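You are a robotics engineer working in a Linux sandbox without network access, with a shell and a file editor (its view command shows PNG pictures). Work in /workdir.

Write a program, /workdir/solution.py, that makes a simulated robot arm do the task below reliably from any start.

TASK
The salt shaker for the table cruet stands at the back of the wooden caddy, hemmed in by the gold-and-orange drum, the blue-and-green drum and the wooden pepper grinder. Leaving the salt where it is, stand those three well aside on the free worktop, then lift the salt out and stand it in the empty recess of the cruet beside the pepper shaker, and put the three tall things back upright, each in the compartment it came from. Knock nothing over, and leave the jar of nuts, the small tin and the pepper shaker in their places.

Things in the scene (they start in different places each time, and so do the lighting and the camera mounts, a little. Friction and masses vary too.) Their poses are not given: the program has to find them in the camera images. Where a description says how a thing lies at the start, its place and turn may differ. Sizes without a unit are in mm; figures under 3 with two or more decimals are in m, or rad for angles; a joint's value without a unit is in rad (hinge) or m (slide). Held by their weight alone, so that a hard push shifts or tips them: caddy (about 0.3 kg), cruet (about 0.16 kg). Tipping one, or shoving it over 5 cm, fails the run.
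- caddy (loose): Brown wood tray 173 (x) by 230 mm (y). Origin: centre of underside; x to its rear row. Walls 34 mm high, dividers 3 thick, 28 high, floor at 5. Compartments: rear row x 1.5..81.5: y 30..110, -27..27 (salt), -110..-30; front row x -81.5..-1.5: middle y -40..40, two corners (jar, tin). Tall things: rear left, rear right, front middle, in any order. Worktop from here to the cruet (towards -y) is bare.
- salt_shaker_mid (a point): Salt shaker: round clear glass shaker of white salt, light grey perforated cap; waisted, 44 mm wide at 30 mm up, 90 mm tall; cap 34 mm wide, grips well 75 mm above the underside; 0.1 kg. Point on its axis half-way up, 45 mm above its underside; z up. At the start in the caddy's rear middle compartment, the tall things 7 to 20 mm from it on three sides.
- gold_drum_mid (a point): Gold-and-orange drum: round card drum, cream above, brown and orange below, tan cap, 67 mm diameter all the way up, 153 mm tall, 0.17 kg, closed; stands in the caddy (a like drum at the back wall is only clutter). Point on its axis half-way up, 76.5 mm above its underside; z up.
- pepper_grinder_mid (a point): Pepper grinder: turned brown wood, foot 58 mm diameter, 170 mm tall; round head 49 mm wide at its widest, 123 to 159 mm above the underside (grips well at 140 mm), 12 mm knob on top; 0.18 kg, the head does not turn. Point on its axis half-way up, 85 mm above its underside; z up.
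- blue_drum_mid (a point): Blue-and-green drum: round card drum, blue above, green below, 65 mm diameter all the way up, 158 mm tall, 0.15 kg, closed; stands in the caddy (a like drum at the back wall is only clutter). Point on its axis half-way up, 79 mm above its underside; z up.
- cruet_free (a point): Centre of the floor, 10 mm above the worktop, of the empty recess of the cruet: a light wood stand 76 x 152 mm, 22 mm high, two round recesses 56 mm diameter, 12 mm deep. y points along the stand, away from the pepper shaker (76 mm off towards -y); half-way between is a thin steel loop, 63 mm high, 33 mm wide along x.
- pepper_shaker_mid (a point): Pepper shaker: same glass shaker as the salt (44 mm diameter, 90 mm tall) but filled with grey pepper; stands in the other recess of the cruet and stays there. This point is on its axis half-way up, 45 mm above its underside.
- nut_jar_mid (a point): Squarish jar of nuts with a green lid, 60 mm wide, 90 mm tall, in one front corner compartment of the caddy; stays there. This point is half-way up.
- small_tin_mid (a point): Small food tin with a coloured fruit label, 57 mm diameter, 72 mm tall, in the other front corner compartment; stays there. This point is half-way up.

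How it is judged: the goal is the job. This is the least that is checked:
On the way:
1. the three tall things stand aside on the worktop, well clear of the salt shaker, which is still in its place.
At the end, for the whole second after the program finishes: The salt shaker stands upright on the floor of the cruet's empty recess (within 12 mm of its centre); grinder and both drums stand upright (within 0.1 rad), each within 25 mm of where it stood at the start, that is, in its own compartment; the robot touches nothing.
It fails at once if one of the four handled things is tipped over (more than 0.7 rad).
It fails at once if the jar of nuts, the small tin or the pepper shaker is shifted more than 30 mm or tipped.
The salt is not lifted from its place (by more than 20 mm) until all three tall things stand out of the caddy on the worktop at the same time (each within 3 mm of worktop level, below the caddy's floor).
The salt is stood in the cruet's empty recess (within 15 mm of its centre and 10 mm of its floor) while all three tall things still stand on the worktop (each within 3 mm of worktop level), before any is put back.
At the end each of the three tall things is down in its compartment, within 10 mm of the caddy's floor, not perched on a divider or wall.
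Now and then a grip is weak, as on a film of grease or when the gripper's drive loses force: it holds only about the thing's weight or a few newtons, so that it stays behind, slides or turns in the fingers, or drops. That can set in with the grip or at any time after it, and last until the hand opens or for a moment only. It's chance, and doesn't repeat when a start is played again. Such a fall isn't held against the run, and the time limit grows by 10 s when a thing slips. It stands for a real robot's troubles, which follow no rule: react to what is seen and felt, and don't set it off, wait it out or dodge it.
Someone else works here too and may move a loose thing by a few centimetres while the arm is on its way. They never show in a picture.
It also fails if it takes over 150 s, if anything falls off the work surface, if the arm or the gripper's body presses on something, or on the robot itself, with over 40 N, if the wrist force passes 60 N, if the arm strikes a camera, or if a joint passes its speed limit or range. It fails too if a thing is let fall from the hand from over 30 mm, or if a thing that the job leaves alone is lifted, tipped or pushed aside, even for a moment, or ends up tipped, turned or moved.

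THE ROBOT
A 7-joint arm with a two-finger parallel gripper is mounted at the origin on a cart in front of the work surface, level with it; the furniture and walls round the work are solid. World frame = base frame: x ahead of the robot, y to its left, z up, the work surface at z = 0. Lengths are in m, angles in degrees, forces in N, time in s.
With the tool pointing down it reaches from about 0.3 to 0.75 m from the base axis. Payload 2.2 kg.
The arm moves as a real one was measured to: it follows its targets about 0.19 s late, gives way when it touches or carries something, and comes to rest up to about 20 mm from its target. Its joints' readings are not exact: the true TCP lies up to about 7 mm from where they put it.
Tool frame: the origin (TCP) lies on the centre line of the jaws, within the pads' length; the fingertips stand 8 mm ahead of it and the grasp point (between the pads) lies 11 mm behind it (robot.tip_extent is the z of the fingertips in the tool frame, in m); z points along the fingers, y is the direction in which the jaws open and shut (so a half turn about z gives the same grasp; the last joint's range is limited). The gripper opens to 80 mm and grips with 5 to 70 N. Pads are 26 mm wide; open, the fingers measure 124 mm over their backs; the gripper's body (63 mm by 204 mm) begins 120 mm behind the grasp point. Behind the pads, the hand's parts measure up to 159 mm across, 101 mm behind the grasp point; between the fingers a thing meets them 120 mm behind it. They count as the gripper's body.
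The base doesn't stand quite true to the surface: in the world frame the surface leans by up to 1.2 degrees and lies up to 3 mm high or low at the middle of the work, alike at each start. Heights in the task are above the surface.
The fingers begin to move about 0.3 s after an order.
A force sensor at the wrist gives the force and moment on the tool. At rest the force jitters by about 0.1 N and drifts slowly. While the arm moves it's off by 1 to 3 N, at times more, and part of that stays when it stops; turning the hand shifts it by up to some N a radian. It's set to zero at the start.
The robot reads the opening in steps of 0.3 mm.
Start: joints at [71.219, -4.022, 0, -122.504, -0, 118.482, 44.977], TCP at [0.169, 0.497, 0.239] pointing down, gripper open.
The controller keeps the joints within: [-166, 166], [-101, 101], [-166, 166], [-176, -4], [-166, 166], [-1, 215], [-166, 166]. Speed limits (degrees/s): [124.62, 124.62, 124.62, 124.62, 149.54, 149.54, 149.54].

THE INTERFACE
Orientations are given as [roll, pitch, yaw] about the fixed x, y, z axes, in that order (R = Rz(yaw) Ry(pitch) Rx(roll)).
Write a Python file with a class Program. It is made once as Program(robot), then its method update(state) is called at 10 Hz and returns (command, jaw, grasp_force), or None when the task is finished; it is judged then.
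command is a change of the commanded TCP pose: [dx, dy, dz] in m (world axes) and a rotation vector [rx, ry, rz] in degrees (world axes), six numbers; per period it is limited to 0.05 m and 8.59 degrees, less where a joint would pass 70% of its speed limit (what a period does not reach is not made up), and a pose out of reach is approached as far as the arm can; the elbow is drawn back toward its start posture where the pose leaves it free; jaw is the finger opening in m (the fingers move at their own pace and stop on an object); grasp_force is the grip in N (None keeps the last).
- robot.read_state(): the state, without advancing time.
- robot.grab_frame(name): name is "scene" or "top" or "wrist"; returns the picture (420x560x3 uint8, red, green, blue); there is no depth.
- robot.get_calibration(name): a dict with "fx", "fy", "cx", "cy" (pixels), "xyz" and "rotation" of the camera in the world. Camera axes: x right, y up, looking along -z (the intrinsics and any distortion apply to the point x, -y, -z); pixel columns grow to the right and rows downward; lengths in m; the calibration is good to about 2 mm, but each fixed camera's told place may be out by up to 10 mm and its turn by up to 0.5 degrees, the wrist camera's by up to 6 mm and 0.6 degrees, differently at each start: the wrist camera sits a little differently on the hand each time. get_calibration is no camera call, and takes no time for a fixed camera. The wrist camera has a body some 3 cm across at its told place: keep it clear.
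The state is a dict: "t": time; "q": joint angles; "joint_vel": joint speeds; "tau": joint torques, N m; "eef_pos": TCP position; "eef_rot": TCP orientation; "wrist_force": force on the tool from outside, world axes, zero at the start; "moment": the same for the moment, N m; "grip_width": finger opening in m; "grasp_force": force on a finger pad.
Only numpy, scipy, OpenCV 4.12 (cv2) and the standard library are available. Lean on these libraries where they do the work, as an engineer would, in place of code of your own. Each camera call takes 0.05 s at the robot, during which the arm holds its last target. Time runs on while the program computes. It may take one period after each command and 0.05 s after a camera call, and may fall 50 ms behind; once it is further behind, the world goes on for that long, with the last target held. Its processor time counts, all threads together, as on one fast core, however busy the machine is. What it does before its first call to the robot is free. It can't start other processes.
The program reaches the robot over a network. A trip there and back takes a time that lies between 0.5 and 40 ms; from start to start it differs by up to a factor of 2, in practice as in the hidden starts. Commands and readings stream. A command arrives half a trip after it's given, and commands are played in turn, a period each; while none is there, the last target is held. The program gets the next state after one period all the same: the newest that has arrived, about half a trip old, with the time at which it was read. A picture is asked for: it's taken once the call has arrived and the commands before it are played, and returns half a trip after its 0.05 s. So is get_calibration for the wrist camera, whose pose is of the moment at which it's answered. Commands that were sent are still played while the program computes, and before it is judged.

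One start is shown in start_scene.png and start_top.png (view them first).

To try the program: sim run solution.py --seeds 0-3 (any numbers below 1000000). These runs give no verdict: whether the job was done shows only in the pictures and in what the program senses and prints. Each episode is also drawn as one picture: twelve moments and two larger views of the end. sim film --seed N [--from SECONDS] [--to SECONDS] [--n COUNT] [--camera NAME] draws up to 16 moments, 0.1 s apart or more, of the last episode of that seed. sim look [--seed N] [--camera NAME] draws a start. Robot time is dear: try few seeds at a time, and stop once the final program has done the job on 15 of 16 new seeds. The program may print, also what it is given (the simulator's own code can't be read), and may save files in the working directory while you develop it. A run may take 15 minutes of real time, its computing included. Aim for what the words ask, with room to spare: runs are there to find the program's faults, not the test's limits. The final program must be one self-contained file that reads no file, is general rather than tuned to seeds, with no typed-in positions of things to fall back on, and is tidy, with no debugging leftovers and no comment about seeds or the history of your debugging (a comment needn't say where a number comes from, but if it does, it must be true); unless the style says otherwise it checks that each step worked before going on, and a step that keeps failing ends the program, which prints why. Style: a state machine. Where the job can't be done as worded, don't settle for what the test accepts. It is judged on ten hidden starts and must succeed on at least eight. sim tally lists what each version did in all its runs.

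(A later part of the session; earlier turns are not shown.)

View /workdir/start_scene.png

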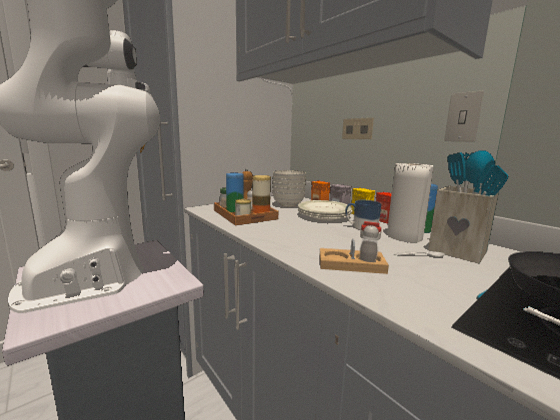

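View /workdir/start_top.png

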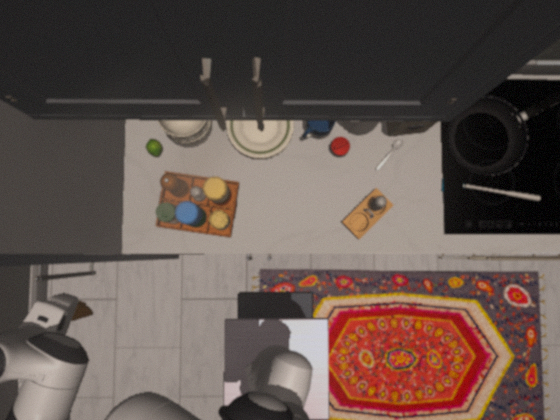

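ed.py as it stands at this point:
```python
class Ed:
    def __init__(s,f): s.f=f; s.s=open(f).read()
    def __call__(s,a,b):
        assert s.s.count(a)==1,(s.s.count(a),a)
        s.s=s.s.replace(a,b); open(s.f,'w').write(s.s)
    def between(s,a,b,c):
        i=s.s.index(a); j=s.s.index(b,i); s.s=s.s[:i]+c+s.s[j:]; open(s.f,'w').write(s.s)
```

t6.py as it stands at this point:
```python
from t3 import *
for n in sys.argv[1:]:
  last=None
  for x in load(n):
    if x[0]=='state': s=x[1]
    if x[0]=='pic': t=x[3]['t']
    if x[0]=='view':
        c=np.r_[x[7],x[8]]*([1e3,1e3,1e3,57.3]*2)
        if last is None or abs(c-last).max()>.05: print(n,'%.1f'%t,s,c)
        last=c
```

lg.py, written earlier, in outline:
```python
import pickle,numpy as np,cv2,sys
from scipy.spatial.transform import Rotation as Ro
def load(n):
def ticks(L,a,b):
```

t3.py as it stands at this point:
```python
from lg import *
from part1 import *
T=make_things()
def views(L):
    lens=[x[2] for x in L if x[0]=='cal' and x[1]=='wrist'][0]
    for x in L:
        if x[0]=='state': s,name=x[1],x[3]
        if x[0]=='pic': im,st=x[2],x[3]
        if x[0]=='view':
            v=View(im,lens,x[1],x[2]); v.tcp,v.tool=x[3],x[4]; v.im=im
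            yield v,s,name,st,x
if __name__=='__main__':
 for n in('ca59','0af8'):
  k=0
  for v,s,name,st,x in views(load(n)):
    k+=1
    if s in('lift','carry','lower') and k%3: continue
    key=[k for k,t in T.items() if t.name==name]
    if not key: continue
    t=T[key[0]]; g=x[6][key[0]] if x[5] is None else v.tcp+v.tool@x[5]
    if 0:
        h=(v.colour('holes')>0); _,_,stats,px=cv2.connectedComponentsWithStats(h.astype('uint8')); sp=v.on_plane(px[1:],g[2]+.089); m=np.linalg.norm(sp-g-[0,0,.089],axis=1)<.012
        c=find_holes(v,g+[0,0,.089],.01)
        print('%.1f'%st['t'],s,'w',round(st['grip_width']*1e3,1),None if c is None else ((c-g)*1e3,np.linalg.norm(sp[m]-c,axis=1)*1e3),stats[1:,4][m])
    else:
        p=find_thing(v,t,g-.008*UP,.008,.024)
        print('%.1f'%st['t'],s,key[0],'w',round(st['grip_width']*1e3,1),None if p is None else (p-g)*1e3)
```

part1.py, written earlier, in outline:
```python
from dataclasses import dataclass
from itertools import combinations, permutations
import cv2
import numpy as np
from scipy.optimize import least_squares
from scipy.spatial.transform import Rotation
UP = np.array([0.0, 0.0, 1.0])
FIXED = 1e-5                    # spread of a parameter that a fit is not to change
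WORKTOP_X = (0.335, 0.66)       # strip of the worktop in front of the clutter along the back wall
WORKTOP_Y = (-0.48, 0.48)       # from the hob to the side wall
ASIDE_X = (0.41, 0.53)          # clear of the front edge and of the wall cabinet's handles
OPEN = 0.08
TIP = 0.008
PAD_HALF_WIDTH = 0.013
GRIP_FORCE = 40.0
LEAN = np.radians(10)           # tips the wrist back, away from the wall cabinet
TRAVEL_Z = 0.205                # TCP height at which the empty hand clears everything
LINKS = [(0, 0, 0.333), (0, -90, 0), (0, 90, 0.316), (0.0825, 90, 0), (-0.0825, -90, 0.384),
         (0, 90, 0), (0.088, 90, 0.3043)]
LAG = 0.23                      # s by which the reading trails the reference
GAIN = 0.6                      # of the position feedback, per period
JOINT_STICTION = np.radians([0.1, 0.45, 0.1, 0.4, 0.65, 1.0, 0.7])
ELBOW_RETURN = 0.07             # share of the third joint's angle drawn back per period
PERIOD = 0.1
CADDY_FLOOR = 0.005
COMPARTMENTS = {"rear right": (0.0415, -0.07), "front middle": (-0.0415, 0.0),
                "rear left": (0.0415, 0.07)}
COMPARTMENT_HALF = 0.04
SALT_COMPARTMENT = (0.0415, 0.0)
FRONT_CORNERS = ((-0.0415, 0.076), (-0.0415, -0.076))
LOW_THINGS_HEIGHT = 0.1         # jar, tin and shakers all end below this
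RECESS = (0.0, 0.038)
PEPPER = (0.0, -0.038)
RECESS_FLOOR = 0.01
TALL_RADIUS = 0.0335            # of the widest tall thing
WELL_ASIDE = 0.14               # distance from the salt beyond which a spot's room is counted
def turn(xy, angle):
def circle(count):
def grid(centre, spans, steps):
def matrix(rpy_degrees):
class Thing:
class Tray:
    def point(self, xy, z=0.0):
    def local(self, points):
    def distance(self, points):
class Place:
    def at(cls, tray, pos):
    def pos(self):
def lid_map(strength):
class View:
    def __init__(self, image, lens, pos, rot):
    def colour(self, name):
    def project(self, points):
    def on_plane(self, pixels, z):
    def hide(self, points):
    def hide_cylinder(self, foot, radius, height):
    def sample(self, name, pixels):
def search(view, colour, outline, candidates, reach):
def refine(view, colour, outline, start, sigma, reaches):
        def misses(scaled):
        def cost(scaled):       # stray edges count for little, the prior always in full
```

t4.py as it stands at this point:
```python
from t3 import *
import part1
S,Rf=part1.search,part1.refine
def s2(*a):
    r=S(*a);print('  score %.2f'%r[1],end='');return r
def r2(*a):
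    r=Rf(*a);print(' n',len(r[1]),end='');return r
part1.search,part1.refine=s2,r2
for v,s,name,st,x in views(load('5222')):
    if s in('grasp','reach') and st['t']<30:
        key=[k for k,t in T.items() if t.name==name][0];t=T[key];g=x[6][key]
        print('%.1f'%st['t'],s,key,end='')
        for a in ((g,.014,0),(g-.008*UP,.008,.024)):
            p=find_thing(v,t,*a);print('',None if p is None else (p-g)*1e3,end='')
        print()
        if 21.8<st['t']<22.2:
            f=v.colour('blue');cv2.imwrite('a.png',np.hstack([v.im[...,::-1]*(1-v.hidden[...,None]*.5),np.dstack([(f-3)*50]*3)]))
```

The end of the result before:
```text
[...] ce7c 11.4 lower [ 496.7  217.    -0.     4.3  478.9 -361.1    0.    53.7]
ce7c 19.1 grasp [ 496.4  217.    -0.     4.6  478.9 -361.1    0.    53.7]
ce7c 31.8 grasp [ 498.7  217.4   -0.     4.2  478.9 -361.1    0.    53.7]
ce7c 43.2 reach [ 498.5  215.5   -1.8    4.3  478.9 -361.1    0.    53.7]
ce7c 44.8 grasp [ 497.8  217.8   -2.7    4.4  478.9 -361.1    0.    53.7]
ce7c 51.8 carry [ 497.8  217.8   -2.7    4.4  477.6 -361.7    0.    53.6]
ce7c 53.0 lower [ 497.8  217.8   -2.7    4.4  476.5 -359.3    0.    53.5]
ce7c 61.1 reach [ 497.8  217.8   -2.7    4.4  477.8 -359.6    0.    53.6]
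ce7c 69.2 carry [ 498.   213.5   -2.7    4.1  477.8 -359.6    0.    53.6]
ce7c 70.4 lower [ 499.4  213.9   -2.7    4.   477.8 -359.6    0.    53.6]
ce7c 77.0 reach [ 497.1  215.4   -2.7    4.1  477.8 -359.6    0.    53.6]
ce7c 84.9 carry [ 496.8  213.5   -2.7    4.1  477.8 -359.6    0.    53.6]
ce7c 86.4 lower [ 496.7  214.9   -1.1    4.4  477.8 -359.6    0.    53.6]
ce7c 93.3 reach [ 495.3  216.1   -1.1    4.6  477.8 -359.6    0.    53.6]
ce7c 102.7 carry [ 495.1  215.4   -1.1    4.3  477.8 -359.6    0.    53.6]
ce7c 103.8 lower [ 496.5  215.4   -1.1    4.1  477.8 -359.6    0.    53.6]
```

```bash
cd /workdir; python3 - <<'E'
from ed import Ed
r=Ed('part2.py')
r('''        if not self.touching:
            self.integrate()
        wanted, jac = shifted(self.pose(self.ref), self.biases[-1]), jacobian(self.joints)
        if not self.touching:
            inverse = np.linalg.pinv(jac)
            drift = -ELBOW_RETURN * np.radians(self.joints[2]) * (np.eye(7) - inverse @ jac)[2]
            drive = inverse @ pose_change(self.wanted, wanted) + drift
            self.direction = np.clip(self.direction + drive / np.radians(0.15), -1, 1)
        target = shifted(wanted, jac @ (JOINT_STICTION * self.direction))
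        change = pose_change(self.sent, target)
        self.wanted, self.sent = wanted, target
''','''        jac = jacobian(self.joints)
        if not self.touching:
            self.integrate()
            inverse = np.linalg.pinv(jac)
            drive = inverse @ pose_change(self.pose(self.earlier(0)), self.pose(self.ref))
            drive -= ELBOW_RETURN * np.radians(self.joints[2]) * (np.eye(7) - inverse @ jac)[2]
            self.direction = np.clip(self.direction + drive / np.radians(0.2), -1, 1)
        target = shifted(self.pose(self.ref), self.biases[-1] + jac @ (JOINT_STICTION * self.direction))
        change, self.sent = pose_change(self.sent, target), target
''')
r("self.sent = self.wanted = self.pose","self.sent = self.pose")
r('''            self.worktop_z = thing.pos[2]
''','''            self.worktop_z = thing.pos[2]
            if self.cruet.distance(thing.pos) < 0.15:
                self.cruet.pose[2] = self.worktop_z
''')
r=Ed('part1.py')
r("if measure_height and min(left, right) >= 10:","if measure_height and min(left, right) >= 8:")
E
cat part1.py part2.py tail.py > dev.py; time sim run dev.py --seeds 7-10
```

```text
seed 7: ran (113.08 s, 1.09 s of it while the program computed)
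  peaks (forces smoothed over 0.04 s; joint_speed as a share of its limit): {'wrist_N': 5.89, 'joint_speed': 0.54}
  printed:
    /workdir/logs/224283_9d99.pkl
     survey@0.0 measure@1.8
    down 4.2 2 lateral [ 2.9 -0.4]
    verify [ 2.6 -1.4  4.2]
     next_job@3.1 reach@3.1 grasp@4.8 lift@6.9 carry@8.3 lower@10.6 release@12.7 verify@14.2
    down -1.8 2 lateral [1.6 0.9]
    verify [ 0.3 -0.6 -1.8]
     next_job@14.6 reach@14.6 grasp@16.8 lift@19.0 carry@20.6 lower@25.2 release@27.9 verify@29.3
    down 3.2 2 lateral [ 2.7 -0.5]
    verify [ 2.4 -0.9  3.2]
     next_job@29.6 reach@29.6 grasp@31.9 lift@34.3 carry@36.6 lower@40.1 release@42.8 verify@44.3
    down -2.1 1 lateral [-0.6 -3.3]
    verify [ 0.3 -2.5 -2.1]
     next_job@44.7 reach@44.7 grasp@48.5 lift@50.6 carry@53.0 lower@57.8 release@60.7 verify@62.5
    down 1.7 2 lateral [1.  0.4]
    verify [ 1.8 -2.4  1.7]
     next_job@62.8 reach@62.8 grasp@64.6 lift@66.9 carry@69.0 lower@73.3 release@76.2 verify@77.6
    down 2.2 2 lateral [ 2.  -1.6]
    verify [ 1.8 -0.8  2.2]
     next_job@77.9 reach@77.9 grasp@79.8 lift@81.9 carry@83.5 lower@86.2 release@88.5 verify@89.9
    93.1 s: pepper grinder: not seen where it should be
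    99.5 s: pepper grinder: not centred between the fingers
    102.6 s: pepper grinder: not centred between the fingers
    105.8 s: pepper grinder: not centred between the fingers
    108.9 s: pepper grinder: not centred between the fingers
    111.6 s: pepper grinder: not centred between the fingers
     next_job@90.2 reach@90.2 search@93.1 reach@94.2 grasp@98.0 reach@99.5 grasp@101.1 reach@102.6 grasp@104.1 reach@105.8 grasp@107.3 reach@108.9 grasp@110.3 give_up@111.6
    gave up: pepper grinder: not centred between the fingers
seed 8: ran (111.66 s, 1.07 s of it while the program computed)
  peaks (forces smoothed over 0.04 s; joint_speed as a share of its limit): {'wrist_N': 6.42, 'joint_speed': 0.45}
  printed:
    /workdir/logs/224283_c863.pkl
     survey@0.0 measure@1.6
    down 4.4 2 lateral [ 4.  -0.5]
    verify [ 3.3 -2.8  4.4]
     next_job@2.9 reach@2.9 grasp@4.6 lift@7.1 carry@8.7 lower@11.1 release@13.3 verify@14.7
    down -1.5 2 lateral [2.2 0.3]
    verify [ 1.3 -0.8 -1.5]
     next_job@15.1 reach@15.1 grasp@17.3 lift@19.7 carry@21.2 lower@23.7 release@26.1 verify@27.5
    down 0.9 2 lateral [3.8 0.5]
    verify [ 3.9 -0.8  0.9]
     next_job@27.9 reach@27.9 grasp@30.6 lift@32.9 carry@34.6 lower@36.8 release@39.2 verify@40.7
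    47.3 s: salt shaker: it slides in the fingers
    down -0.5 2 lateral [4.2 0.8]
    verify [ 3.2  1.9 -0.5]
    49.9 s: salt shaker: not yet in its place
    down 1.0 2 lateral [-0.7 -5.4]
    verify [ 0.8 -3.1  1. ]
     next_job@41.1 reach@41.1 grasp@44.3 lift@46.4 slipping@47.1 lower@47.3 release@47.8 verify@49.6 reach@49.9 grasp@52.0 lift@55.3 carry@57.5 lower@63.2 release@66.3 verify@68.0
    down 0.1 2 lateral [2.2 0.8]
    verify [ 3.5 -1.4  0.1]
     next_job@68.3 reach@68.3 grasp@70.5 lift@73.0 carry@74.8 lower@77.9 release@80.6 verify@82.0
    down -0.4 2 lateral [ 4.3 -1. ]
    verify [ 3.9 -0.6 -0.4]
     next_job@82.3 reach@82.3 grasp@84.5 lift@86.7 carry@88.2 lower@91.5 release@93.9 verify@95.5
    down -6.1 2 lateral [ 2.9 -1.6]
    verify [ 1.3 -1.  -6.1]
     next_job@95.9 reach@95.9 grasp@97.9 lift@100.6 carry@102.2 lower@105.5 release@107.9 verify@109.4
     next_job@109.7
    finished
seed 9: ran (98.98 s, 1.12 s of it while the program computed)
  peaks (forces smoothed over 0.04 s; joint_speed as a share of its limit): {'wrist_N': 7.82, 'joint_speed': 0.3}
  printed:
    /workdir/logs/224283_734a.pkl
     survey@0.0 measure@1.6
    down 3.3 2 lateral [ 1.8 -0. ]
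    verify [ 0.7 -0.2  3.3]
     next_job@3.1 reach@3.1 grasp@5.0 lift@7.4 carry@8.9 lower@11.0 release@13.2 verify@14.6
    down -0.8 2 lateral [ 2.5 -0.1]
    verify [ 2.9 -1.2 -0.8]
     next_job@14.9 reach@14.9 grasp@16.9 lift@19.9 carry@21.6 lower@23.6 release@26.0 verify@27.4
    down 0.1 2 lateral [ 2.1 -0.1]
    verify [ 0.8 -1.3  0.1]
     next_job@27.8 reach@27.8 grasp@30.1 lift@32.2 carry@33.9 lower@36.0 release@38.2 verify@39.7
    down 1.6 2 lateral [ 0.8 -4.3]
    verify [ 2.  -4.6  1.6]
     next_job@40.1 reach@40.1 grasp@43.1 lift@45.1 carry@47.4 lower@51.3 release@54.4 verify@56.1
    down 1.2 2 lateral [ 4.5 -1.4]
    verify [ 3.3 -1.5  1.2]
     next_job@56.4 reach@56.4 grasp@58.2 lift@61.1 carry@62.8 lower@65.8 release@68.2 verify@69.7
    down 0.6 2 lateral [ 2.5 -1.9]
    verify [ 2.5 -0.6  0.6]
     next_job@70.1 reach@70.1 grasp@72.0 lift@75.2 carry@76.8 lower@79.7 release@82.1 verify@83.6
    down 0.5 2 lateral [ 2.  -2.2]
    verify [ 1.8 -0.5  0.5]
     next_job@84.0 reach@84.0 grasp@86.4 lift@88.5 carry@90.3 lower@93.2 release@95.4 verify@96.7
     next_job@97.0
    finished
seed 10: ran (91.1 s, 1.27 s of it while the program computed)
  peaks (forces smoothed over 0.04 s; joint_speed as a share of its limit): {'wrist_N': 8.01, 'joint_speed': 0.31}
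  printed:
    /workdir/logs/224283_6b19.pkl
     survey@0.0 measure@1.7
    down 3.2 2 lateral [ 3.3 -0.6]
    verify [ 2.9 -1.4  3.2]
     next_job@3.1 reach@3.1 grasp@5.0 lift@7.5 carry@9.0 lower@10.9 release@13.2 verify@14.7
    down -1.3 2 lateral [ 2.  -0.1]
    verify [-0.1 -0.2 -1.3]
     next_job@15.1 reach@15.1 grasp@17.2 lift@19.4 carry@21.1 lower@23.0 release@25.4 verify@27.0
    down 1.5 2 lateral [ 3.6 -0.1]
    verify [ 3.5 -0.1  1.5]
     next_job@27.4 reach@27.4 grasp@29.5 lift@31.9 carry@33.5 lower@35.6 release@38.0 verify@39.5
    down 1.2 2 lateral [ 0.9 -3.4]
    verify [ 1.5 -3.7  1.2]
     next_job@39.9 reach@39.9 grasp@43.0 lift@45.2 carry@47.5 lower@51.1 release@54.0 verify@55.8
    down 2.0 2 lateral [ 4.  -2.5]
    verify [ 3.2 -1.2  2. ]
     next_job@56.1 reach@56.1 grasp@58.0 lift@60.9 carry@63.3 lower@66.2 release@69.7 verify@71.2
    75.0 s: pepper grinder: not centred between the fingers
    78.0 s: pepper grinder: not centred between the fingers
    80.7 s: pepper grinder: not centred between the fingers
    83.5 s: pepper grinder: not centred between the fingers
    86.3 s: pepper grinder: not centred between the fingers
    89.6 s: pepper grinder: not centred between the fingers
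     next_job@71.5 reach@71.5 grasp@73.3 reach@75.0 grasp@76.7 reach@78.0 grasp@79.4 reach@80.7 grasp@82.2 reach@83.5 grasp@84.8 reach@86.3 grasp@87.7 give_up@89.6
    gave up: pepper grinder: not centred between the fingers
seed 7 drawn, picture: /workdir/pics/film_25_7.png
seed 8 drawn, picture: /workdir/pics/film_25_8.png
seed 9 drawn, picture: /workdir/pics/film_25_9.png
seed 10 drawn, picture: /workdir/pics/film_25_10.png
4 run

real	8m31.590s
user	0m0.046s
sys	0m0.009s
```

```bash
cd /workdir; python3 lg.py c863 46 48.2; python3 lg.py 9d99 20.5 25.4 | grep -v held | cut -c1-70 | awk 'NR%2'; python3 t6.py c863 9d99; python3 -c "
from lg import *
sheet(load('9d99'),89,101,1,4,out='b.png');sheet(load('6b19'),71,77,1,4,out='c.png');sheet(load('c863'),45,50,1,4,out='d.png')
cv2.imwrite('a.png',np.vstack([cv2.imread(x+'.png') for x in 'bcd']))"
```

View /workdir/a.png

```text
46.03 grasp   [479.5 244.1  68.7] [-1.2 -0.3  1.6] [0.1 0.  0.1] b [7.2 2.2 8.1] F [-1.8  3.8 -0.7] w 53.1 0
46.13 grasp   [479.5 244.1  68.7] [-1.2 -0.4  1.6] [0.1 0.  0.1] b [7.2 2.2 8.1] F [-1.8  3.9 -0.6] w 43.8 0
46.23 grasp   [479.5 244.1  68.7] [-1.1 -0.4  1.6] [ 0.1 -0.   0.1] b [7.2 2.2 8.1] F [-1.7  3.9 -0.7] w 34.1 0
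46.33 grasp   [479.5 244.1  68.7] [-1.1 -0.4  1.6] [ 0.  -0.   0.1] b [7.2 2.2 8.1] F [-1.9  4.1 -1.1] w 30.3 39
      held [  8.9   0.  -40.3]
46.43 lift    [479.4 243.9  71.3] [-0.9 -0.3 -0.9] [ 0.  -0.1  0.1] b [6.7 2.3 7.2] F [-1.8  3.4  0.7] w 28.7 40
46.60 lift    [479.3 243.7  76.1] [ 0.1 -0.4 -5.3] [ 0.  -0.1  0. ] b [6.5 2.6 6.7] F [-2.1  3.7  0.4] w 28.7 40
      held [-0.3  0.1  1.5]
46.70 lift    [479.2 243.5  78.7] [ 0.4 -0.3 -7.8] [ 0.  -0.1  0. ] b [6.7 2.8 6.6] F [-2.1  3.9 -0. ] w 28.7 40
46.87 lift    [479.2 243.5  81. ] [ 1.  -0.3 -8.3] [ 0.  -0.2 -0. ] b [6.4 2.9 7. ] F [-2.1  3.9 -0.6] w 28.3 40
46.97 lift    [479.2 243.5  87.4] [  1.   -0.3 -13.3] [-0.  -0.2 -0. ] b [6.  3.  7.5] F [-2.   4.3 -1.4] w 28.0 40
      held [-0.4  0.   5.3]
      held [-1.  -0.1  5.9]
47.07 slipping [480.1 243.   75.5] [0. 0. 0.] [-0.1 -0.2 -0. ] b [5.9 3.2 7.7] F [-1.9  3.7 -1.8] w 28.0 40
47.31 lower   [479.2 243.5  75.5] [ 2.1 -0.2  8.1] [-0.3 -0.3 -0.1] b [5.  3.1 9. ] F [-1.8  3.6 -1.5] w 27.7 40
47.41 lower   [479.2 243.5  72.5] [ 2.3  0.  11.7] [-0.3 -0.3 -0.1] b [4.6 2.8 7. ] F [-1.7  4.4 -1.5] w 27.7 40
47.51 lower   [479.2 243.5  69.5] [ 1.3 -0.1 12. ] [-0.4 -0.1 -0.1] b [5.  2.8 6.2] F [-1.9  3.8 -1.8] w 27.7 40
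47.61 lower   [479.2 243.5  66.5] [ 0.4 -0.  11.9] [-0.4  0.  -0. ] b [5.2 2.9 6.1] F [-1.8  4.2 -2. ] w 27.7 40
47.71 lower   [479.2 243.5  66.5] [1.  0.8 9.2] [-0.2 -0.1  0. ] b [4.3 2.5 6. ] F [-1.7  4.   2.8] w 28.0 40
      held [ 0.6  0.2 -0.5]
47.81 release [479.2 243.5  72.7] [2.7 1.  3. ] [-0.  -0.3 -0. ] b [4.3 2.5 6. ] F [-2.6  3.3  3.7] w 28.0 40
48.02 release [479.2 243.5  72.7] [3.2 0.9 3. ] [ 0.  -0.5 -0.1] b [4.3 2.5 6. ] F [-2.9  3.3  4.5] w 28.0 40
48.12 release [479.2 243.5  72.7] [3.2 0.9 3. ] [ 0.  -0.5 -0.1] b [4.3 2.5 6. ] F [-3.   3.4  4.4] w 28.0 40
20.53 lift    [464.1 218.4 230.6] [  0.9  -0.3 -15.4] [-0.2 -0.4 -0.1]
20.73 carry   [467.  205.2 230.6] [-3.2 13.2 -0.6] [-0.1 -0.4 -0. ] b 
21.00 carry   [474.5 170.4 230.6] [-9.5 42.6  2. ] [-0.1 -0.2  0.1] b 
21.27 carry   [485.1 121.1 230.6] [-10.   60.8   0.8] [0.1 0.4 0. ] b 
21.47 carry   [497.2  64.6 230.6] [-15.3  83.7   0.6] [-0.   0.7 -0. ]
21.73 carry   [509.4   8.1 230.6] [-16.1  77.3   1.5] [ 0.   0.9 -0.2]
22.00 carry   [520.  -41.2 230.6] [-16.5  60.4   1.9] [ 0.   0.6 -0. ]
22.20 carry   [527.5 -76.  230.6] [-20.   57.9   2.4] [0.4 0.4 0. ] b 
22.47 carry   [530.3 -89.3 230.6] [-12.6  25.7   2.5] [ 0.5  0.3 -0.1]
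22.73 carry   [530.3 -89.3 230.6] [-5.6  3.7  1.4] [0.3 0.3 0. ] b [1.
22.93 carry   [530.3 -89.3 234.4] [-3.2  1.9 -3.3] [0.2 0.3 0.1] b [2.
23.32 carry   [530.3 -89.3 258.1] [ -1.3   2.8 -27.1] [0.1 0.1 0.2] b 
23.59 carry   [530.3 -89.3 286.7] [  2.1  -0.9 -38.4] [-0.1  0.1 -0.1]
23.79 carry   [530.3 -89.3 300.6] [  3.   -1.5 -29.4] [-0.1 -0.  -0.1]
24.06 carry   [530.3 -73.4 300.6] [  0.9 -16.3  -1.2] [-0.1 -0.3 -0. ]
24.32 carry   [530.3 -40.6 300.6] [ -2.3 -39.7  -0.5] [-0.2  0.4  0.3]
24.52 carry   [530.3 -13.5 300.6] [ -1.6 -45.4  -2.7] [-0.3  0.7  0.5]
24.79 carry   [530.3  -9.1 300.6] [  0.4 -13.8  -3.1] [-0.5  0.7  0.6]
25.06 carry   [530.3  -9.1 300.6] [ 0.4 -2.4 -3.1] [-0.5  0.6  0.4] b 
25.32 lower   [530.3  -9.1 282.6] [-0.1 -2.  16.1] [-0.4  0.5  0.2] b 
c863 2.9 measure [ 442.   234.3    0.     6.8  447.9 -311.1    0.   -55.6]
c863 4.4 reach [ 448.   235.    -1.4    6.7  447.9 -311.1   -1.4  -55.6]
c863 6.5 grasp [ 445.9  235.4   -1.4    6.9  447.9 -311.1   -1.4  -55.6]
c863 11.4 lower [ 445.9  235.4   -1.4    6.9  451.5 -313.7   -1.4  -55.4]
c863 15.2 verify [ 445.9  235.4   -1.4    6.9  451.5 -313.7    3.1  -55.4]
c863 18.9 grasp [ 446.3  236.4   -1.4    7.1  451.5 -313.7    3.1  -55.4]
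c863 24.0 lower [ 446.3  236.4   -1.4    7.1  450.6 -315.4    3.1  -55.4]
c863 32.2 grasp [ 447.   235.7   -1.4    6.9  450.6 -315.4    3.1  -55.4]
c863 44.0 reach [ 446.8  234.9   -1.9    6.9  450.6 -315.4    3.1  -55.4]
c863 45.6 grasp [ 446.8  237.1   -2.3    7.   450.6 -315.4    3.1  -55.4]
c863 50.0 verify [ 445.8  237.1   -2.8    7.1  450.6 -315.4    3.1  -55.4]
c863 50.7 reach [ 445.8  234.5   -2.5    7.   450.6 -315.4    3.1  -55.4]
c863 51.8 reach [ 447.3  235.5   -1.9    7.1  450.6 -315.4    3.1  -55.4]
c863 54.5 grasp [ 446.6  236.4   -2.3    7.   450.6 -315.4    3.1  -55.4]
c863 61.2 carry [ 446.6  236.4   -2.3    7.   448.2 -314.3    3.1  -55.2]
c863 63.5 lower [ 446.6  236.4   -2.3    7.   447.2 -312.5    3.1  -55.6]
c863 68.4 verify [ 446.6  236.4   -2.3    7.   450.6 -308.8    3.1  -55.1]
c863 70.4 reach [ 446.6  236.4   -2.3    7.   447.2 -311.3    3.1  -55.3]
c863 77.2 carry [ 446.8  234.4   -1.8    7.1  447.2 -311.3    3.1  -55.3]
c863 78.4 lower [ 448.   234.2   -1.8    6.8  447.2 -311.3    3.1  -55.3]
c863 84.3 reach [ 446.5  235.    -1.3    6.9  447.2 -311.3    3.1  -55.3]
c863 90.5 carry [ 445.2  234.9   -1.3    6.9  447.2 -311.3    3.1  -55.3]
c863 91.7 lower [ 446.4  234.8   -1.2    7.   447.2 -311.3    3.1  -55.3]
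c863 96.0 verify [ 445.3  237.6   -1.2    7.5  447.2 -311.3    3.1  -55.3]
c863 97.8 reach [ 445.4  235.4   -1.2    7.2  447.2 -311.3    3.1  -55.3]
c863 104.7 carry [ 444.4  234.    -1.2    7.1  447.2 -311.3    3.1  -55.3]
c863 105.9 lower [ 445.5  234.5   -1.2    7.1  447.2 -311.3    3.1  -55.3]
c863 109.8 verify [ 444.8  236.9   -1.2    7.2  447.2 -311.3    3.1  -55.3]
9d99 3.2 measure [ 498.1  214.    -0.    -8.5  527.  -281.9    0.   -42. ]
9d99 4.7 reach [ 500.9  210.4   -0.    -8.8  527.  -281.9   -0.   -42. ]
9d99 6.1 grasp [ 499.4  211.1   -0.    -8.3  527.  -281.9   -0.   -42. ]
9d99 11.1 lower [ 499.4  211.1   -0.    -8.3  522.4 -288.7    0.   -41.6]
9d99 14.7 verify [ 499.4  211.1   -0.    -8.3  522.4 -288.7    4.2  -41.6]
9d99 18.4 grasp [ 500.1  210.5   -0.    -7.9  522.4 -288.7    4.2  -41.6]
9d99 23.5 carry [ 500.1  210.5   -0.    -7.9  524.7 -288.5    4.2  -41.7]
9d99 25.4 lower [ 500.1  210.5   -0.    -7.9  524.4 -290.4    4.2  -41.9]
9d99 33.6 grasp [ 501.6  210.3   -1.1   -8.4  524.4 -290.4    4.2  -41.9]
9d99 40.5 lower [ 501.6  210.3   -1.1   -8.4  520.8 -288.9    4.6  -41.8]
9d99 44.8 verify [ 501.6  210.3   -1.1   -8.4  520.8 -288.9    5.7  -41.8]
9d99 48.3 reach [ 500.7  210.8   -2.2   -8.3  520.8 -288.9    5.7  -41.8]
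9d99 49.8 grasp [ 500.8  211.5   -2.6   -8.2  520.8 -288.9    5.7  -41.8]
9d99 56.2 carry [ 500.8  211.5   -2.6   -8.2  522.3 -288.3    5.7  -41.8]
9d99 58.1 lower [ 500.8  211.5   -2.6   -8.2  520.8 -287.7    5.7  -42.1]
9d99 62.8 verify [ 500.8  211.5   -2.6   -8.2  523.1 -285.2    5.7  -41.7]
9d99 64.5 reach [ 500.8  211.5   -2.6   -8.2  521.  -286.2    6.   -41.9]
9d99 72.7 carry [ 500.9  207.8   -2.6   -8.4  521.  -286.2    6.   -41.9]
9d99 73.8 lower [ 501.7  207.4   -2.6   -8.7  521.  -286.2    6.   -41.9]
9d99 79.7 reach [ 500.6  208.6   -2.6   -8.5  521.  -286.2    6.   -41.9]
9d99 85.3 carry [ 499.6  209.6   -2.6   -8.1  521.  -286.2    6.   -41.9]
9d99 86.4 lower [ 500.3  210.4   -2.1   -8.1  521.  -286.2    6.   -41.9]
9d99 90.2 verify [ 499.9  212.7   -2.1   -7.8  521.  -286.2    6.   -41.9]
9d99 92.0 reach [ 499.6  210.3   -2.1   -8.   521.  -286.2    6.   -41.9]
9d99 95.7 reach [ 494.6  208.3   -2.1   -8.7  521.  -286.2    6.   -41.9]
```

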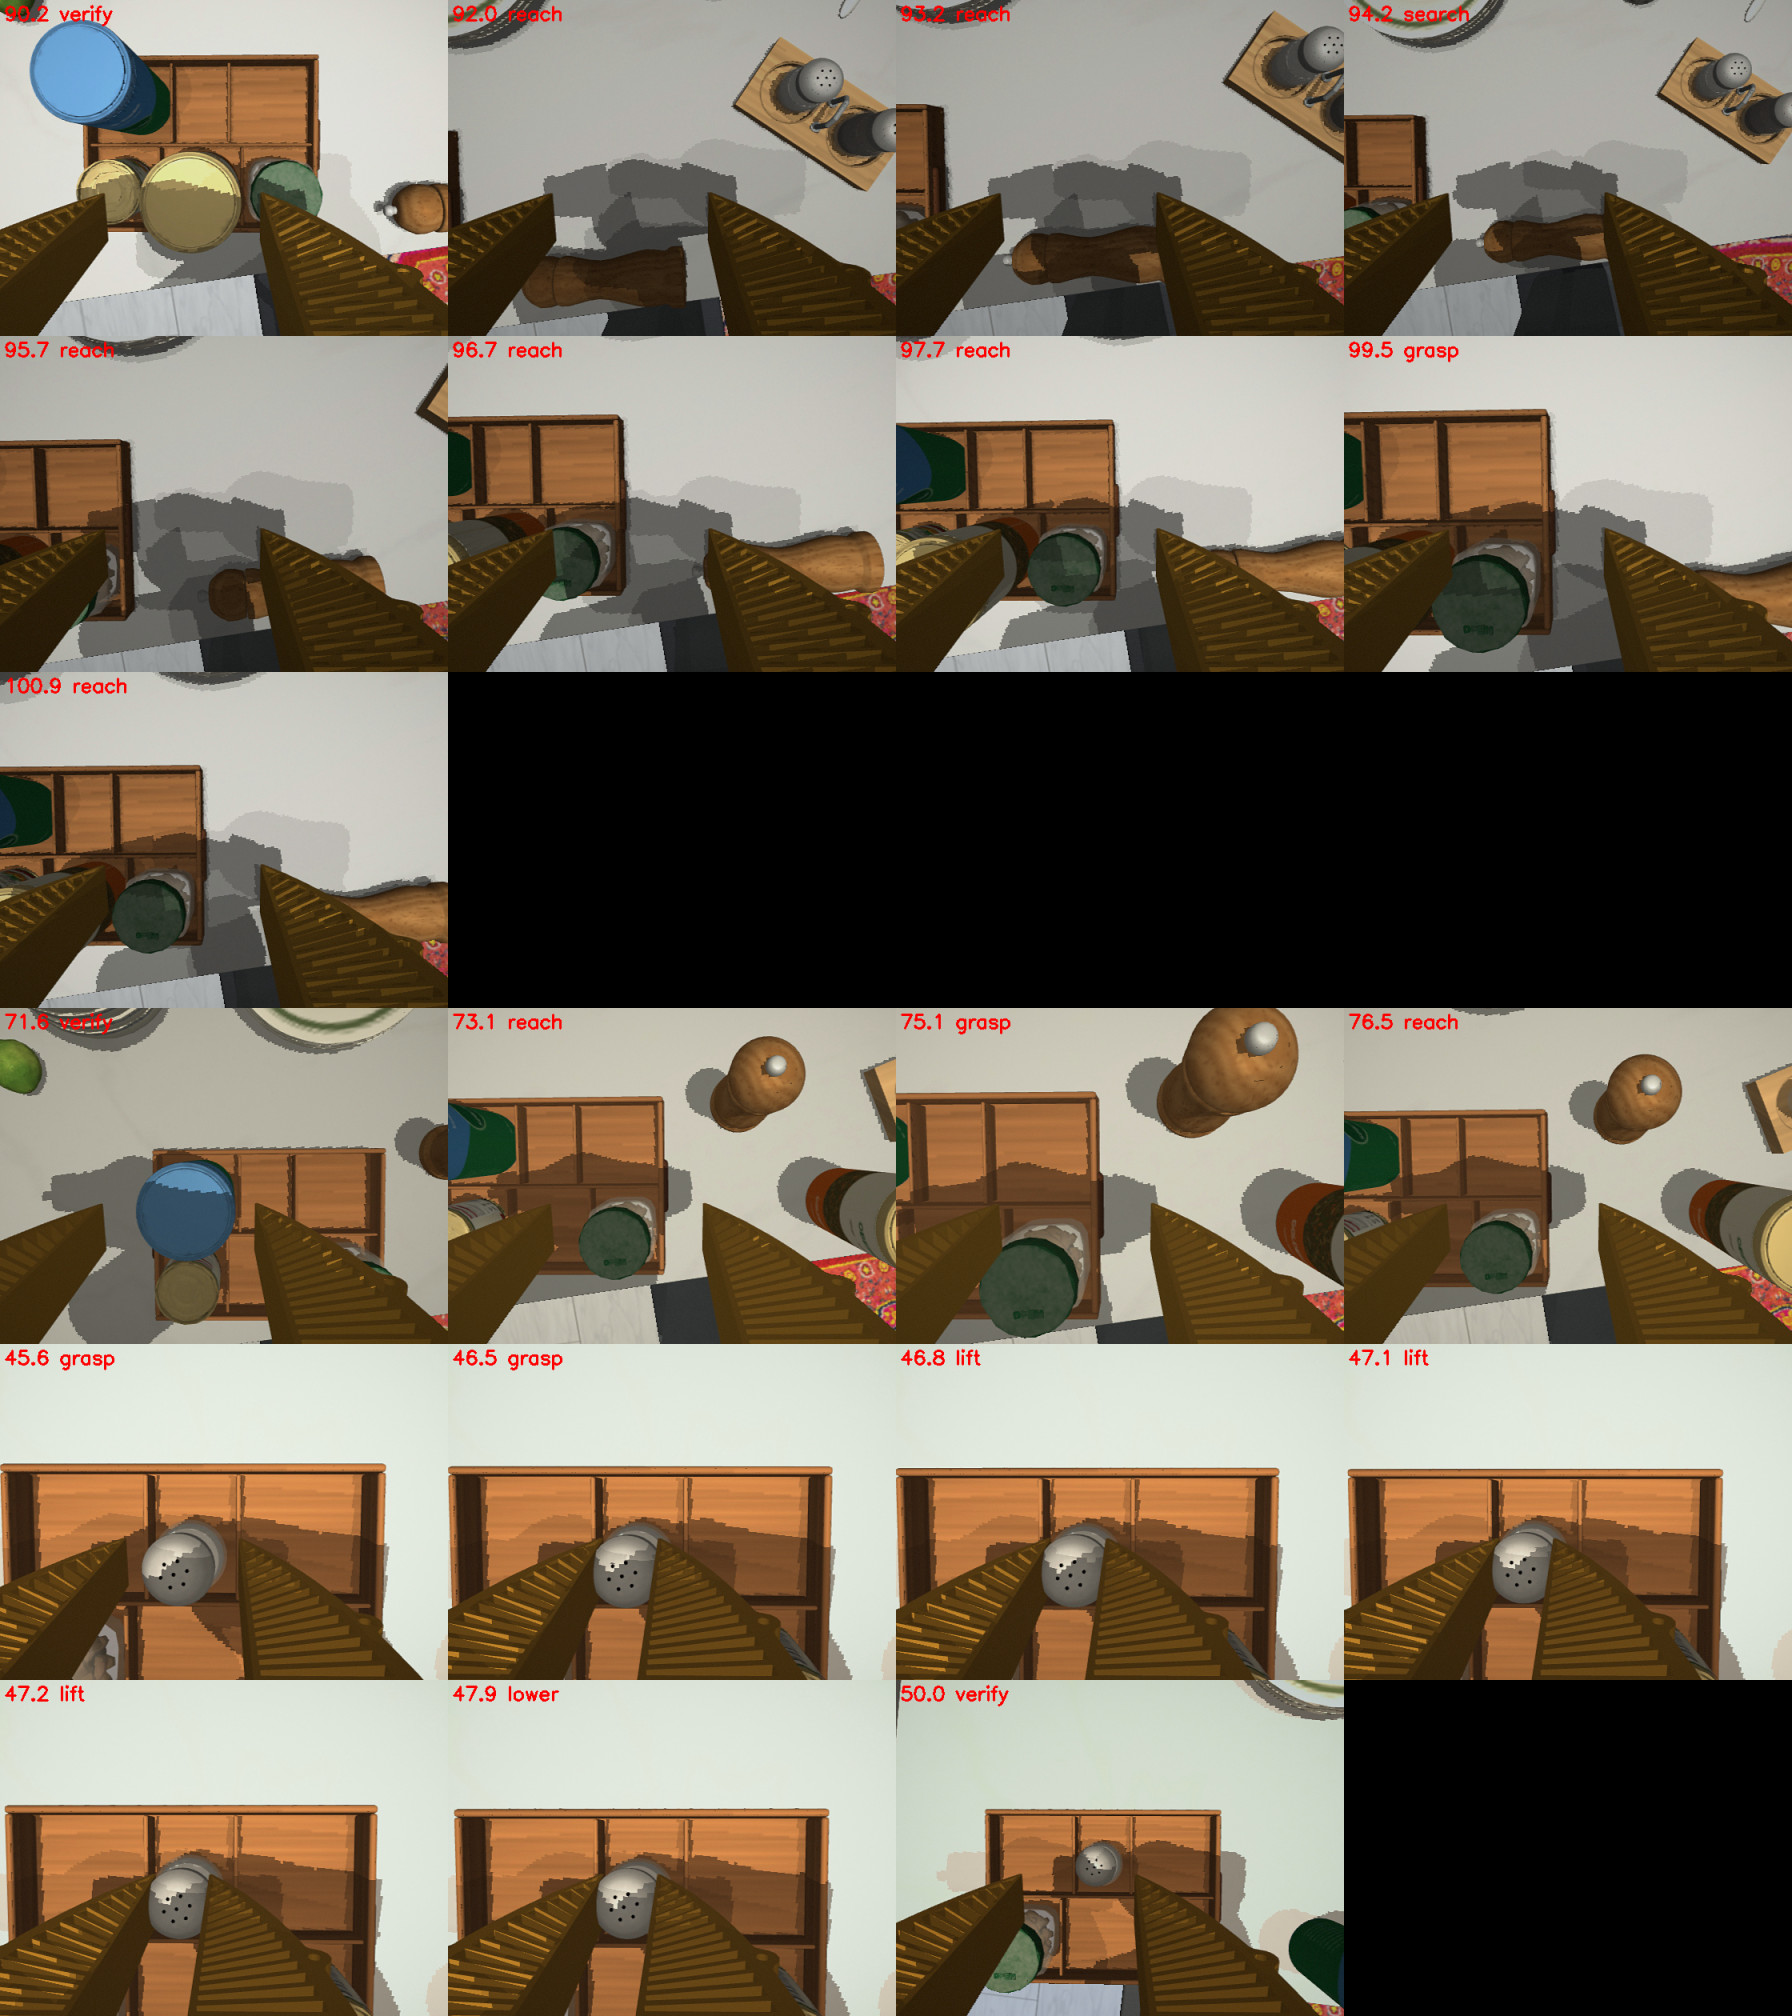

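```bash
cd /workdir; cat > t7.py <<'E'
from t3 import *
for n in sys.argv[1:]:
  last={}
  for x in load(n):
    if x[0]=='state': s=x[1:]
    if x[0]=='pic': t=x[3]['t']
    if x[0]=='view':
        for k,p in x[6].items():
            if k in last and np.linalg.norm(p-last[k])>.008: print(n,'%.1f'%t,s[0],k,last[k]*1e3,p*1e3)
            last[k]=p
E
python3 t7.py 9d99 6b19; for n in 98a1 d9e7 9251 ce7c 9d99 c863 734a 6b19; do python3 - <<E
from lg import *
L=load('$n');o=[];s=None;k=99
for x in L:
    if x[0]=='state':
        s=x
        if x[1]=='lift' and 'salt' in x[3]: k=0;print('$n',end=' ')
    if x[0]=='tick':
        k+=1
        if k in(1,2,4,8,14): print('%.1f'%(x[1]['grip_width']*1e3),end=' ')
        if k==1: print('z %.1f'%((x[1]['eef_pos'][2]-z)*1e3),end=' ')
        if k==14: print()
    if x[0]=='view': z=x[6]['salt'][2]
E
done; sim film --seed 7 --from 62 --to 90 --n 16
```

```text
9d99 4.7 reach gold [457.1 220.2   5. ] [467.2 220.2   5. ]
9d99 4.7 reach grinder [528.8 138.7   5. ] [533.1 145.5   5. ]
9d99 4.7 reach salt [539.2 207.9   5. ] [525.6 210.5   5. ]
9d99 14.7 verify grinder [531.7 146.9   5. ] [ 412.9 -162.3    4.2]
9d99 23.5 carry grinder [ 412.6 -163.3    4.2] [ 457.8 -111.1    4.2]
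9d99 25.4 lower grinder [ 457.8 -111.1    4.2] [ 485.5 -114.8    4.2]
9d99 29.7 verify gold [466.8 222.    5. ] [531.6  -7.6   2.5]
9d99 44.8 verify blue [553.7 272.1   3.9] [ 412.7 -210.9    5.7]
9d99 62.8 verify salt [524.6 211.7   2.4] [ 547.7 -260.1   13.6]
9d99 78.0 verify blue [ 413.9 -211.2    5.7] [554.8 270.1   4.1]
9d99 90.2 verify gold [531.1  -8.4   2.5] [460.8 216.7   5.1]
9d99 93.2 reach grinder [ 485.5 -114.8    4.2] [464.7 -64.4   4.2]
9d99 95.7 reach grinder [464.7 -64.4   4.2] [480.2  22.3   5.7]
9d99 96.7 reach grinder [480.2  22.3   5.7] [462.1  71.2   5.7]
9d99 97.7 reach grinder [462.1  71.2   5.7] [475.8 112.7   5.7]
9d99 100.9 reach grinder [477.7 105.3   5.7] [485.5 100.9   5.7]
6b19 4.8 reach blue [524.  220.8   5. ] [528.2 213.1   5.7]
6b19 4.8 reach grinder [431.6 163.8   5. ] [442.  161.7   5.7]
6b19 4.8 reach salt [513.7 151.6   5. ] [502.6 146.3   5.7]
6b19 15.2 verify gold [508.1  82.5   5.7] [ 413.3 -136.7    3.9]
6b19 27.5 verify grinder [440.7 164.1   5.7] [532.  -46.8   2.6]
6b19 40.0 verify blue [527.8 212.8   5.7] [413.6 -27.9   4.1]
6b19 42.8 reach grinder [531.  -47.    2.6] [513.8  -2.7   2.6]
6b19 44.4 grasp grinder [513.8  -2.7   2.6] [456.7  50.5   2.6]
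6b19 56.2 verify salt [500.9 148.5   4.1] [ 511.9 -231.2   13.8]
6b19 71.6 verify blue [414.6 -27.8   4.1] [531.3 211.6   5.4]
6b19 76.5 reach grinder [460.2  45.2   2.6] [467.6  39.3   2.6]
98a1 30.3 z 66.4 30.3 30.3 30.3 30.3 
d9e7 30.6 z 65.8 30.6 30.6 30.6 30.6 
9251 30.3 z 70.5 30.3 30.3 30.3 30.3 
9251 29.9 z 66.6 29.9 28.7 28.7 28.7 
ce7c 30.3 z 69.6 30.3 30.3 30.3 30.3 
9d99 30.3 z 67.1 30.3 30.3 30.3 30.3 
c863 28.7 z 67.7 28.7 28.3 27.7 28.0 
c863 28.7 z 68.0 28.7 28.7 28.7 28.7 
734a 30.3 z 67.8 30.3 30.3 30.3 30.3 
6b19 30.3 z 66.5 30.3 30.3 30.3 30.3 
picture: /workdir/pics/part_0_7.png
```

```bash
cd /workdir; python3 - <<'E'
from ed import Ed
r=Ed('part1.py')
r('''    return mark - rise if score > 0.4 and len(normals) > 20 else None
''','''    if score < 0.6 or len(normals) < 24:
        return None
    if thing.colour == "grey":      # a grey spot is the grinder's knob only on a wooden head
        head = mark - (thing.mark_height - GRINDER_HEAD_HEIGHT) * UP + 0.019 * circle(24)
        on_head = np.nan_to_num(view.sample("wood", view.project(head)[None])).mean()
        if score < 0.8 or len(normals) < 50 or on_head < 0.75:
            return None
    return mark - rise
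''')
r("TALL_RADIUS = ","GRINDER_HEAD_HEIGHT = 0.141\nTALL_RADIUS = ")
E
cat > t8.py <<'E'
from t3 import *
import part1
from multiprocessing import Pool
def run(n):
  out=[];L=load(n);k=0
  # truth: positions as of the last trustworthy look
  for v,s,name,st,x in views(L):
    k+=1
    if n=='9d99' and st['t']>23 or n=='6b19' and st['t']>42: break
    for key,t in T.items():
        own=t.name==name
        held=own and x[5] is not None
        g=v.tcp+v.tool@x[5] if held else x[6][key]
        if own:
            p=find_thing(v,t,g-.008*UP,.008,.024) if held else find_thing(v,t,g,.02)
            if p is None: out.append((n,round(st['t'],1),s,key,'MISS'))
        if k%3==0 and not held and not(name==t.name):
          for d in ((0,0,0),(.09,0,0),(-.09,0,0),(0,.09,0),(0,-.09,0)):
            p=find_thing(v,t,g+d,.06)
            if p is not None and np.linalg.norm(p-g)>.028: out.append((n,round(st['t'],1),s,key,'FALSE',d,(p-g)*1e3))
  return out
if __name__=='__main__':
  for o in Pool(4).map(run,sys.argv[1:]):
    for l in o: print(*l)
E
OMP_NUM_THREADS=1 OPENBLAS_NUM_THREADS=1 python3 t8.py 98a1 d9e7 9251 ce7c 9d99 c863 734a 6b19
cat > t9.py <<'E'
from lg import *
for n in sys.argv[1:]:
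  rows=[];s=None
  for x in load(n):
    if x[0]=='state':
        if s=='lower' and rows:
            r=np.array(rows);h=r[:,2]-r[-1,2]
            print(n,x[3][:6],x[4],*[r[np.argmin(abs(h-k))][3:] for k in(.07,.03,.015,.004,0)])
        if s=='lift' and rows:
            r=np.array(rows);print('      lift',abs(r[:,3:]).max(0))
        s=x[1];rows=[]
    if x[0]=='view' and x[5] is not None: hold=x[5]
    if x[0]=='tick' and s in('lower','lift'):
        st,ref=x[1:3];R=Ro.from_euler('xyz',st['eef_rot'],degrees=True);R0=Ro.from_euler('xyz',[np.pi,-ref[4],ref[3]])
        rows.append(np.r_[st['eef_pos'],(st['eef_pos']+R.apply(hold)-ref[:3]-R0.apply(hold))[:2]*1e3])
E
python3 t9.py c863 734a 6b19
```

```text
98a1 88.0 reach salt FALSE (0.09, 0, 0) [ 66.3 -32.    0. ]
98a1 92.1 lift salt FALSE (0.09, 0, 0) [ 65.4 -35.6   0. ]
d9e7 88.3 lift salt FALSE (0, -0.09, 0) [ 14.  -68.8   0. ]
d9e7 89.4 carry salt FALSE (0, -0.09, 0) [ 16.6 -58.5   0. ]
ce7c 32.5 grasp gold MISS
ce7c 93.3 reach grinder MISS
ce7c 94.2 reach grinder MISS
ce7c 95.4 reach grinder MISS
c863 8.0 lift gold MISS
c863 102.8 carry salt FALSE (-0.09, 0, 0) [-55.4 -38.7   0. ]
Traceback (most recent call last):
  File "/workdir/t9.py", line 15, in <module>
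    rows.append(np.r_[st['eef_pos'],(st['eef_pos']+R.apply(hold)-ref[:3]-R0.apply(hold))[:2]*1e3])
                                                           ^^^^
NameError: name 'hold' is not defined
```

```bash
cd /workdir; sed -i 's/rows=\[\];s=None/rows=[];s=None;hold=np.array([0,0,.11])/' t9.py; python3 t9.py c863 734a 6b19; python3 t7.py ce7c | tail -8
cat > t4.py <<'E'
from t3 import *
import part1
S,Rf=part1.search,part1.refine
def s2(*a):
    r=S(*a);print('  score %.2f'%r[1],end='');return r
def r2(*a):
    r=Rf(*a);print(' n',len(r[1]),end='');return r
part1.search,part1.refine=s2,r2
ims=[]
for a in sys.argv[1:]:
  n,tt=a.split(':')
  for v,s,name,st,x in views(load(n)):
    if abs(st['t']-float(tt))<.06:
        key=[k for k,t in T.items() if t.name==name][0];t=T[key];g=x[6][key] if x[5] is None else v.tcp+v.tool@x[5]
        print('%.1f'%st['t'],s,key,end='')
        for a in ((g,.014,0),(g-.008*UP,.008,.024)):
            p=find_thing(v,t,*a);print('',None if p is None else (p-g)*1e3,end='')
        print()
        f=v.colour(t.colour);ims.append(np.vstack([v.im[...,::-1],np.dstack([cv2.normalize(f,None,0,255,cv2.NORM_MINMAX).astype('uint8')]*3)]))
cv2.imwrite('a.png',np.hstack(ims))
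E
python3 t4.py ce7c:32.5 c863:8.0 ce7c:93.3
```

View /workdir/a.png

```text
      lift [5.6 3. ]
c863 gold-a aside [-0.7  1. ] [-1.3  0. ] [-0.6 -0.2] [-0.5 -0. ] [ 2.4 -0.3]
      lift [6.4 1.9]
c863 pepper aside [-2.1  1.5] [-2.4  0.1] [-1. -0.] [-0.5 -0.1] [0. 0.]
      lift [5.8 0.7]
c863 blue-a aside [-1.1  1.5] [-0.8 -0.2] [-0.4 -0.2] [-0.1 -0.1] [2.4 0.4]
      lift [1.3 0.4]
c863 salt s cruet [ 2.7 -0.3] [ 2.7 -0.3] [ 2.7 -0.3] [ 0.4 -0.5] [1.1 0.5]
      lift [9.9 1.6]
c863 salt s cruet [-1.1  0.3] [-1.2  0.6] [-0.4  0.4] [-0.3  0.2] [ 1.7 -0.9]
      lift [3.3 2.6]
c863 blue-a home [ 0.6 -0.6] [-1.4  0. ] [-0.9 -0.1] [-0.7  0. ] [2.  0.8]
      lift [4.8 2.7]
c863 pepper home [2.4 0.7] [-0.3  0.3] [-0.8  0. ] [-0.2  0.1] [1.9 1.2]
      lift [4.7 2.6]
c863 gold-a home [-0.9 -1.3] [-2.5  0.1] [-0.8  0.1] [-0.7  0.2] [1.4 0.8]
      lift [4.5 2.9]
734a gold-a aside [0.6 0.3] [-1.3  0. ] [-0.9 -0.2] [-0.5  0.1] [1.5 0. ]
      lift [4.8 3.3]
734a blue-a aside [-0.2  1.5] [-0.6 -0.1] [-0.4  0. ] [-0.2  0. ] [0.5 0. ]
      lift [6.1 1.8]
734a pepper aside [-3.3  0.7] [-2.2 -0.1] [-1.1 -0.2] [-0.8 -0.1] [ 0.6 -0.1]
      lift [9.2 1.5]
734a salt s cruet [-0.7  0.8] [-1.1  0.3] [-0.4 -0.4] [-0.3 -0.1] [ 2.3 -0.7]
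      lift [3.2 1.1]
734a pepper home [1.1 0.1] [-0.8  0.1] [-1.1  0.1] [-0.3  0.2] [2.3 0.8]
      lift [3.5 2.1]
734a blue-a home [-1.  -1.5] [-2.7 -0.2] [-1.1  0.1] [-0.6  0.3] [1.2 0.6]
      lift [5.7 0.9]
734a gold-a home [-2.5 -1.3] [-1.7  0.3] [-0.9  0.4] [-0.6  0.3] [-0.2  0.3]
      lift [5.1 3. ]
6b19 gold-a aside [-0.9  2.1] [-1.1  0.5] [-0.6 -0.1] [-0.3 -0. ] [ 2.  -0.3]
      lift [5.2 3.4]
6b19 pepper aside [-2.  1.] [-2.2  0. ] [-0.8 -0.1] [-0.5 -0. ] [1.3 0. ]
      lift [5.6 0.9]
6b19 blue-a aside [-1.6 -0.1] [-0.4  0.4] [-0.4 -0.3] [-0.2  0. ] [2.4 0. ]
      lift [9.5 1.9]
6b19 salt s cruet [-3.1 -1.9] [-2.2 -0.1] [-0.6 -0.4] [-0.4 -0.1] [ 1.8 -0.7]
      lift [3.1 3.2]
6b19 blue-a home [-2.3 -0.7] [-1.2 -0. ] [-1.   0.2] [-0.5  0.1] [2.1 0.6]
ce7c 63.9 grasp grinder [ 407.9 -142.4    4.6] [448.2 -90.9   4.6]
ce7c 75.1 verify gold [449.8  -3.9   3.7] [537.1 287.5   5.2]
ce7c 79.6 grasp grinder [448.2 -90.9   4.6] [ 502.4 -142.8    4.6]
ce7c 91.5 verify blue [ 540.  -101.5    3.3] [458.3 213.4   5.1]
ce7c 94.2 reach grinder [ 502.4 -142.8    4.6] [ 489.7 -178.1    4.6]
ce7c 95.4 reach grinder [ 489.7 -178.1    4.6] [ 432.3 -230.5    4.6]
ce7c 96.4 reach grinder [ 432.3 -230.5    4.6] [ 415.  -182.     4.6]
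ce7c 107.7 verify grinder [ 416.8 -183.3    4.6] [543.4 153.1   4.7]
32.5 grasp gold  score 0.95 n 22 None  score 0.97 n 56 [-0.5  0.8 -2.8]
8.0 lift gold  score 0.55 n 49 None  score 0.60 n 50 None
93.3 reach grinder  score 0.00 n 9 None  score 0.00 n 0 None
```

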